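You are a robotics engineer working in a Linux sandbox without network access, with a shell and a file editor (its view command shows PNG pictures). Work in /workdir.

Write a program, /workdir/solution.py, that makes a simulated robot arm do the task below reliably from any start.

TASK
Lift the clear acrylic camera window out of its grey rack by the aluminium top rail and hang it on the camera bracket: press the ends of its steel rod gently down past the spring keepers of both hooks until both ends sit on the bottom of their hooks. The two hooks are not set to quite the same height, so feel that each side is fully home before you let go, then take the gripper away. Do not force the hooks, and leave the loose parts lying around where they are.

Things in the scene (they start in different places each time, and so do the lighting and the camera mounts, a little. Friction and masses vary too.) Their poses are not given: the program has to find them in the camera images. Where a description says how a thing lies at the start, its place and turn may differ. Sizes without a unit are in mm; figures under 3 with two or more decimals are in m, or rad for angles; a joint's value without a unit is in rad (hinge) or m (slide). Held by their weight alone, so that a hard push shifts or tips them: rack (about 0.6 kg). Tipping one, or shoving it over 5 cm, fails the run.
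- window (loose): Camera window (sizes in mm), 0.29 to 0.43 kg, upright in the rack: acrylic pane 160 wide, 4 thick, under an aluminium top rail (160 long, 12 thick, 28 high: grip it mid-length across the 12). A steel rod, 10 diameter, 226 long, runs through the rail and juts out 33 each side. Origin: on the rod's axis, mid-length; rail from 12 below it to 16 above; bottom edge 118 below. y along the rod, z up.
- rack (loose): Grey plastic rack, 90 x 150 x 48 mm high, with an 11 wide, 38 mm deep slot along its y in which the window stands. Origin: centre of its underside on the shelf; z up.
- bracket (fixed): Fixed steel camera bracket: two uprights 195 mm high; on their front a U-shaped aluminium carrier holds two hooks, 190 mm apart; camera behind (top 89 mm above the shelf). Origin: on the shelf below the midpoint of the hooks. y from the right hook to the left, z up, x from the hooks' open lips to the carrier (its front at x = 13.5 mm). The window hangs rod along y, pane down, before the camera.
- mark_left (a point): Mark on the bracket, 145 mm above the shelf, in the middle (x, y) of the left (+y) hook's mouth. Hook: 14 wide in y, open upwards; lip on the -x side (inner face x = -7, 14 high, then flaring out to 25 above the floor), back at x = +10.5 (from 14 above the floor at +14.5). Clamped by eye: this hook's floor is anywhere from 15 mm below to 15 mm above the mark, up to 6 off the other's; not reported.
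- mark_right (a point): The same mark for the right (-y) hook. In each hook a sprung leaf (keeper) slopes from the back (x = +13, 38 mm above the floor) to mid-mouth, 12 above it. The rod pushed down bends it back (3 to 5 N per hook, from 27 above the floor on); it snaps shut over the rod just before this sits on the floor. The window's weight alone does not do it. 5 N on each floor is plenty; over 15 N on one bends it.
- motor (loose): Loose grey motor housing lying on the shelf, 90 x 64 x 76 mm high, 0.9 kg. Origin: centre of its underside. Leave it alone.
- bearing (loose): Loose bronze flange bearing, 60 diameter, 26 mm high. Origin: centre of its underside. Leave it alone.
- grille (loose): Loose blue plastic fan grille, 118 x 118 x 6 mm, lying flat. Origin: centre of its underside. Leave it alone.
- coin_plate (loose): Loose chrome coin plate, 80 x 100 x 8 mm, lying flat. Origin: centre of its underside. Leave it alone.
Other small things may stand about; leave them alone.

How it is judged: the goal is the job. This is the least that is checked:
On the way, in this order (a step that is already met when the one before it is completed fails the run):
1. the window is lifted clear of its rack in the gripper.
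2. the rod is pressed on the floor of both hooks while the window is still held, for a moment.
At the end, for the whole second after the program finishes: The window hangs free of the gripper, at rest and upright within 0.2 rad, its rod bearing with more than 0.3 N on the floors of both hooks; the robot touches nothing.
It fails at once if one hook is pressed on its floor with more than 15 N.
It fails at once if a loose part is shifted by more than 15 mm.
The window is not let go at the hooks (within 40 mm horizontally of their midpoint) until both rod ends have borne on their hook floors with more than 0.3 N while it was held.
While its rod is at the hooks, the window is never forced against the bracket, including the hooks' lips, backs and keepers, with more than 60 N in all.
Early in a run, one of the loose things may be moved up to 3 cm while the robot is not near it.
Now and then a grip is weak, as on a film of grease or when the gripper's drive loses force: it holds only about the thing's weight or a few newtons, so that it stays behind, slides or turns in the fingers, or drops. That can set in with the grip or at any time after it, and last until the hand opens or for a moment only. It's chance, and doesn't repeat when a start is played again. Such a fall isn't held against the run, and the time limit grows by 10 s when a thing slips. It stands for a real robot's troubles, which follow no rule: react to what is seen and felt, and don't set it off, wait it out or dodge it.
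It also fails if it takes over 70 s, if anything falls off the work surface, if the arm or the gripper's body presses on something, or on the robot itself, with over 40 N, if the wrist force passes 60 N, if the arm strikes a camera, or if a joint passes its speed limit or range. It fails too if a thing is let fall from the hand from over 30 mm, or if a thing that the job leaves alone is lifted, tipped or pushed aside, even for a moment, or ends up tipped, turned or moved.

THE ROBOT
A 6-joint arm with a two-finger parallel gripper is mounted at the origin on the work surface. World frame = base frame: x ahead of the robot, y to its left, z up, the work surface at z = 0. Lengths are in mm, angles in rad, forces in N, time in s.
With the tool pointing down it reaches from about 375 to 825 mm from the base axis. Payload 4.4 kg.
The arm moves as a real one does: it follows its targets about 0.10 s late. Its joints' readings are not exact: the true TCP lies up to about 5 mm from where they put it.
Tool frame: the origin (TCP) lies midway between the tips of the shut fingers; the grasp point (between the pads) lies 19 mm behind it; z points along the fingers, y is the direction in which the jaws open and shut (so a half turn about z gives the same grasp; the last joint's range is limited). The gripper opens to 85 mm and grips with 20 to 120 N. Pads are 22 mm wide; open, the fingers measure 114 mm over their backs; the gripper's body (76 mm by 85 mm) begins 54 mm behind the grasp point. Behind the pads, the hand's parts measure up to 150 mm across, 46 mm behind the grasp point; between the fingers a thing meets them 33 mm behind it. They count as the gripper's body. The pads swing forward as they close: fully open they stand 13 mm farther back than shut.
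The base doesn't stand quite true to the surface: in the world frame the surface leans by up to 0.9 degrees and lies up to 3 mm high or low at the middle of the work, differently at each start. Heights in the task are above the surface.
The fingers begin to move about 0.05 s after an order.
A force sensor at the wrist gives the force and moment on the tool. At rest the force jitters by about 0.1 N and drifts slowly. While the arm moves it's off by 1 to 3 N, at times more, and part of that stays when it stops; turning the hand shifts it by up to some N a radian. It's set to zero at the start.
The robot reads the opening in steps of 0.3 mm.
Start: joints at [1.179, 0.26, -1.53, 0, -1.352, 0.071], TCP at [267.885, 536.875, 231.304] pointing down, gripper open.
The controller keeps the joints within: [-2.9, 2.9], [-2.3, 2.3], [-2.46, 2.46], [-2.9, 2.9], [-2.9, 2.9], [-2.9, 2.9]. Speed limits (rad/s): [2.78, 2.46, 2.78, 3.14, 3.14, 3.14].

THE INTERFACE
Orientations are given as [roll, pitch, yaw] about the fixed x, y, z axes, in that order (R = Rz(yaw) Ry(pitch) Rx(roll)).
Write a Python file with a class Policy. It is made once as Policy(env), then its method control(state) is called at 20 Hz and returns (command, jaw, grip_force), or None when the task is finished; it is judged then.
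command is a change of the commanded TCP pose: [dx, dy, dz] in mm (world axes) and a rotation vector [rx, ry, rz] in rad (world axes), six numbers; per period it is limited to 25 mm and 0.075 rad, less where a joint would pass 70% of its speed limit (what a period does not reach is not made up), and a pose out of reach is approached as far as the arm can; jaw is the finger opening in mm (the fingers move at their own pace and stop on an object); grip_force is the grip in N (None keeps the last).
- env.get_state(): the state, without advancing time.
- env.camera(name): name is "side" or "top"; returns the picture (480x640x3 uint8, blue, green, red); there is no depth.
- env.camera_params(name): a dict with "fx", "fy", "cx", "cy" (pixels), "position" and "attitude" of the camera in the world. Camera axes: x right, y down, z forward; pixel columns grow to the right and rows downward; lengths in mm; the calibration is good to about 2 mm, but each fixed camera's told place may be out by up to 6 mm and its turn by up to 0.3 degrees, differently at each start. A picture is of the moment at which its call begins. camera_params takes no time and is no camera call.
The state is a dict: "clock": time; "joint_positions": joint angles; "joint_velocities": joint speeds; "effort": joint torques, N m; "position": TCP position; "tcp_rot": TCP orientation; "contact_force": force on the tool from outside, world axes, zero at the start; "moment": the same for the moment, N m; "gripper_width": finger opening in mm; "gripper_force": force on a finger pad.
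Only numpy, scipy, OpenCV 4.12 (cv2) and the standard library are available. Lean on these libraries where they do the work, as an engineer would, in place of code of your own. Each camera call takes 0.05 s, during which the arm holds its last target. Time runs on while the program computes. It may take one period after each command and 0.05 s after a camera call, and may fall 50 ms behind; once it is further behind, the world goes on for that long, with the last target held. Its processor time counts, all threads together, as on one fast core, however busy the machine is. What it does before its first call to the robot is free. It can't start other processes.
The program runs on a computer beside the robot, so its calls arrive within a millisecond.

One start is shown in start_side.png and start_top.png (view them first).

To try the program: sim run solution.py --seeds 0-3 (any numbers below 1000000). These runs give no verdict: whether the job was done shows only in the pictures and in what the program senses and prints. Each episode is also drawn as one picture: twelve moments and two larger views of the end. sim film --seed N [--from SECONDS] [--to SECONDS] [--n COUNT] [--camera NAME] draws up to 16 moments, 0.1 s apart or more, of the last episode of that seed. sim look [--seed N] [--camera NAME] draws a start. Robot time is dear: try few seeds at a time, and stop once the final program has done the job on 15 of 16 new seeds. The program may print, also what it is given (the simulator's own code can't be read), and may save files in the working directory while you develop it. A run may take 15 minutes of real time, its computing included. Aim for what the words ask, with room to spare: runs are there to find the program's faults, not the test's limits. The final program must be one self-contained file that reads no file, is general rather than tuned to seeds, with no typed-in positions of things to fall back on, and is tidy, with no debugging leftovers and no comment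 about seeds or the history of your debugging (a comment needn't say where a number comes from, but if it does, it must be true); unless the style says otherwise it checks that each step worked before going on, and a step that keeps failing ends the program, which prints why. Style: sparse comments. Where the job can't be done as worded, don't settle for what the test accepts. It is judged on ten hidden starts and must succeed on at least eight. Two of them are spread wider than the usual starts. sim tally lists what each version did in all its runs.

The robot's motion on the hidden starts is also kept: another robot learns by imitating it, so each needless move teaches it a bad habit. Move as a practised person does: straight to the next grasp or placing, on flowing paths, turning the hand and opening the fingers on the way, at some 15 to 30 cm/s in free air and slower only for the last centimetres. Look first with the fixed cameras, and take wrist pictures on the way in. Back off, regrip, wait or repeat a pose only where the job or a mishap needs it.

View /workdir/start_side.png

View /workdir/start_top.png

```bash
cd /workdir; ls -la; sim --help; sim run --help; sim look --help; sim film --help; nproc; python3 -V
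```

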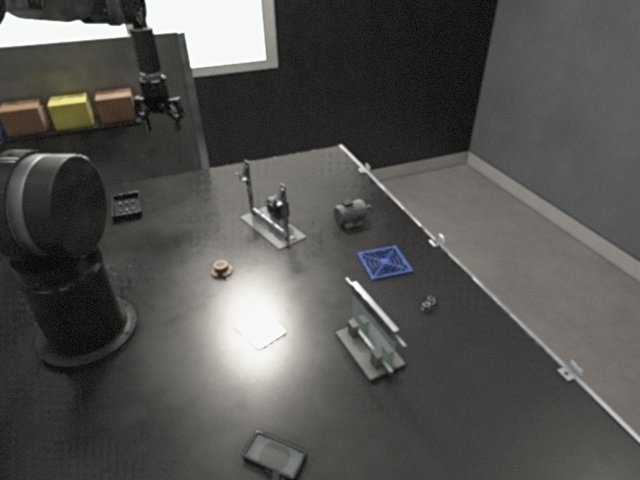

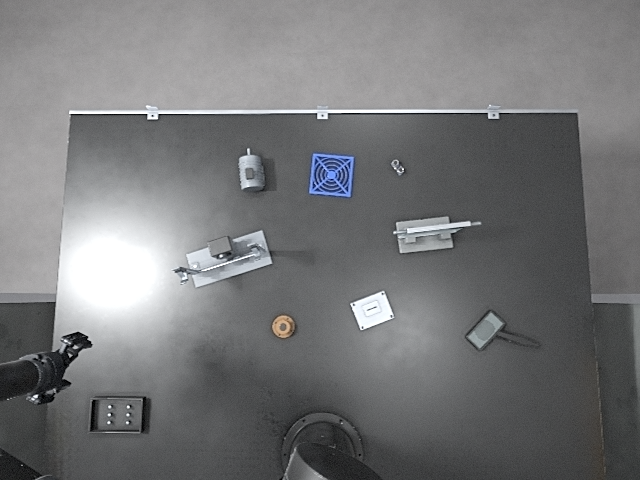

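```text
total 804
drwxr-xr-x  3 agent agent   4096 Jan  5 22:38 .
drwxr-xr-x 23 root  root    4096 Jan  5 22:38 ..
drwxr-xr-x  2 agent agent   4096 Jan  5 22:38 pics
-rw-r--r--  1 agent agent 408226 Jan  1  1970 start_side.png
-rw-r--r--  1 agent agent 399477 Jan  1  1970 start_top.png
usage: sim [-h] {run,look,film,tally} ...

positional arguments:
  {run,look,film,tally}

options:
  -h, --help            show this help message and exit
usage: sim run [-h] [--seeds SEEDS] [--film] program

positional arguments:
  program

options:
  -h, --help     show this help message and exit
  --seeds SEEDS
  --film
usage: sim look [-h] [--seed SEED] [--camera CAMERA]

options:
  -h, --help       show this help message and exit
  --seed SEED
  --camera CAMERA
usage: sim film [-h] [--seed SEED] [--from START] [--to STOP] [--n N]
                [--camera CAMERA]

options:
  -h, --help       show this help message and exit
  --seed SEED
  --from START
  --to STOP
  --n N
  --camera CAMERA
4
Python 3.13.15
```

```bash
cd /workdir; mkdir -p data; cat > cap.py <<'E'
import numpy as np, pickle, time, os
class Policy:
    def __init__(s, env):
        s.env=env
        d={'st':env.get_state()}
        for n in ('top','side'):
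            d[n]=[env.camera(n) for _ in range(4)]
            d[n+'_p']=env.camera_params(n)
        print(d['st'],d['top_p'],d['side_p'])
        tag='%.3f'%d['top_p']['position'][0]
        print('TAG',tag)
        pickle.dump(d,open('/workdir/data/%s.pkl'%tag,'wb'))
    def control(s,st): return None
E
time sim run cap.py --seeds 0-3; ls data pics; sim look --seed 1; sim look --seed 1 --camera foo
```

```text
seed 0: ran (1.7 s)
  peaks (forces smoothed over 0.04 s; joint_speed as a share of its limit): {'wrist_N': 0.03, 'joint_speed': 0.0}
  printed:
    {'clock': 0.0, 'joint_positions': array([ 1.17919299e+00,  2.60504075e-01, -1.53043320e+00,  8.06067175e-05,
           -1.35169891e+00,  7.12805331e-02]), 'joint_velocities': array([ 0.00093087, -0.00050994, -0.00195616, -0.00048541, -0.00095655,
           -0.00033727]), 'effort': array([-2.99761561e-02, -5.65248671e+01,  3.59685060e+01, -1.36613164e+00,
           -2.47089531e-02,  1.80096687e-02]), 'position': array([267.74249677, 536.59496838, 230.73012602]), 'tcp_rot': array([-3.14158841e+00,  1.04647888e-03,  1.10799490e+00]), 'contact_force': array([0., 0., 0.]), 'moment': array([-8.54843049e-05, -1.20279148e-03,  7.27581075e-04]), 'gripper_force': 0.0, 'gripper_width': 85.39799999999998} {'fx': 441.7083851481475, 'fy': 441.7083851481475, 'cx': 318.9603856900799, 'cy': 239.3420191653886, 'position': array([ 409.22099698,  -19.77597687, 1255.3425015 ]), 'attitude': array([-3.00337603,  0.00823501, -1.55979455])} {'fx': 446.4866017631966, 'fy': 446.4866017631966, 'cx': 321.2115167940905, 'cy': 240.40967173723197, 'position': array([ 272.64235368, -893.86432345,  796.06193691]), 'attitude': array([-2.20631104,  0.01538194, -0.33599794])}
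    TAG 409.221
seed 1: ran (1.7 s)
  peaks (forces smoothed over 0.04 s; joint_speed as a share of its limit): {'wrist_N': 0.02, 'joint_speed': 0.0}
  printed:
    {'clock': 0.0, 'joint_positions': array([ 1.17920924e+00,  2.60505051e-01, -1.53044804e+00,  7.31463225e-05,
           -1.35169888e+00,  7.13045850e-02]), 'joint_velocities': array([-2.99399031e-04,  3.63414776e-04, -1.72492542e-03, -3.01268449e-05,
            2.58695249e-03,  1.76234420e-03]), 'effort': array([-7.02369130e-01, -5.57175526e+01,  4.68352623e+01, -1.38828556e+00,
            6.57374205e-02,  4.19396241e-02]), 'position': array([267.73352855, 536.59175938, 230.7225666 ]), 'tcp_rot': array([3.14158849e+00, 1.06170734e-03, 1.10798872e+00]), 'contact_force': array([0., 0., 0.]), 'moment': array([0.01394104, 0.00929349, 0.00525314]), 'gripper_force': 0.0, 'gripper_width': 85.39799999999998} {'fx': 441.7083851481475, 'fy': 441.7083851481475, 'cx': 318.9603856900799, 'cy': 239.3420191653886, 'position': array([ 423.59503354,   12.3952757 , 1236.36845658]), 'attitude': array([-3.01152851, -0.02685298, -1.55624139])} {'fx': 446.4866017631966, 'fy': 446.4866017631966, 'cx': 321.2115167940905, 'cy': 240.40967173723197, 'position': array([ 298.83076851, -889.09699018,  800.55355992]), 'attitude': array([-2.2087252 ,  0.01808997, -0.29691092])}
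    TAG 423.595
seed 2: ran (1.7 s)
  peaks (forces smoothed over 0.04 s; joint_speed as a share of its limit): {'wrist_N': 0.06, 'joint_speed': 0.0}
  printed:
    {'clock': 0.0, 'joint_positions': array([ 1.17921286e+00,  2.60514395e-01, -1.53043945e+00,  7.92637408e-05,
           -1.35170573e+00,  7.13120530e-02]), 'joint_velocities': array([-0.00058225, -0.00083741,  0.0014581 ,  0.00044511,  0.00085248,
           -0.00177148]), 'effort': array([ 1.32802466e-01, -5.68215901e+01,  4.65782833e+01, -1.35991165e+00,
           -3.36070608e-02, -3.24776324e-02]), 'position': array([267.72974271, 536.59396622, 230.72090263]), 'tcp_rot': array([-3.14159141e+00,  1.06972949e-03,  1.10798354e+00]), 'contact_force': array([0., 0., 0.]), 'moment': array([-0.00021401,  0.00202533,  0.00152729]), 'gripper_force': 0.0, 'gripper_width': 85.39799999999998} {'fx': 441.7083851481475, 'fy': 441.7083851481475, 'cx': 318.9603856900799, 'cy': 239.3420191653886, 'position': array([ 402.80140972,  -30.13455615, 1234.60825971]), 'attitude': array([-3.00227604,  0.04109434, -1.568365  ])} {'fx': 446.4866017631966, 'fy': 446.4866017631966, 'cx': 321.2115167940905, 'cy': 240.40967173723197, 'position': array([ 271.7987902 , -887.16123917,  794.12133782]), 'attitude': array([-2.18347967, -0.02082394, -0.30654255])}
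    TAG 402.801
seed 3: ran (1.7 s)
  peaks (forces smoothed over 0.04 s; joint_speed as a share of its limit): {'wrist_N': 0.02, 'joint_speed': 0.0}
  printed:
    {'clock': 0.0, 'joint_positions': array([ 1.17919602e+00,  2.60512214e-01, -1.53044862e+00,  7.55783988e-05,
           -1.35168372e+00,  7.12997624e-02]), 'joint_velocities': array([-0.00089911,  0.00096634,  0.00040223,  0.00113691, -0.00048264,
           -0.00089987]), 'effort': array([ 8.41170912e-01, -5.68217852e+01,  4.65790316e+01, -1.26495686e+00,
           -6.19585979e-03, -6.45492481e-03]), 'position': array([267.74150162, 536.59262133, 230.71783178]), 'tcp_rot': array([3.14159139e+00, 1.05448296e-03, 1.10797980e+00]), 'contact_force': array([0., 0., 0.]), 'moment': array([-0.010975  ,  0.00171899,  0.00836652]), 'gripper_force': 0.0, 'gripper_width': 85.39799999999998} {'fx': 441.7083851481475, 'fy': 441.7083851481475, 'cx': 318.9603856900799, 'cy': 239.3420191653886, 'position': array([ 416.1207918 ,  -26.26180803, 1264.18082681]), 'attitude': array([-3.02898009,  0.00876585, -1.55581426])} {'fx': 446.4866017631966, 'fy': 446.4866017631966, 'cx': 321.2115167940905, 'cy': 240.40967173723197, 'position': array([ 278.11520227, -880.08324299,  783.12693926]), 'attitude': array([-2.20381608, -0.02507951, -0.28580863])}
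    TAG 416.121
4 run
data:
402.801.pkl
409.221.pkl
416.121.pkl
423.595.pkl

pics:
picture: /workdir/pics/look_1.png

real	0m3.935s
user	0m0.018s
sys	0m0.004s
refused: cameras: side, top
```

```bash
cd /workdir; sed -i "/print(d\['st'\]/d" cap.py; sim run cap.py --seeds 0-39 > cap.log; python3 - <<'E'
import re,os
t=open('cap.log').read()
for s,tag in re.findall(r'seed (\d+):.*?TAG (\S+)',t,re.S): os.rename(f'data/{tag}.pkl',f'data/s{s}.pkl')
E
cat > view.py <<'E'
import pickle,cv2,numpy as np
for cam in ('top','side'):
    ims=[pickle.load(open(f'data/s{s}.pkl','rb'))[cam][0] for s in range(12)]
    cv2.imwrite(f'pics/m_{cam}.png',np.vstack([np.hstack(ims[i:i+3]) for i in range(0,12,3)]))
E
python3 view.py; file pics/look_1.png
```

View /workdir/pics/m_top.png

View /workdir/pics/m_side.png

View /workdir/pics/look_1.png

```text
bash: file: command not found
```

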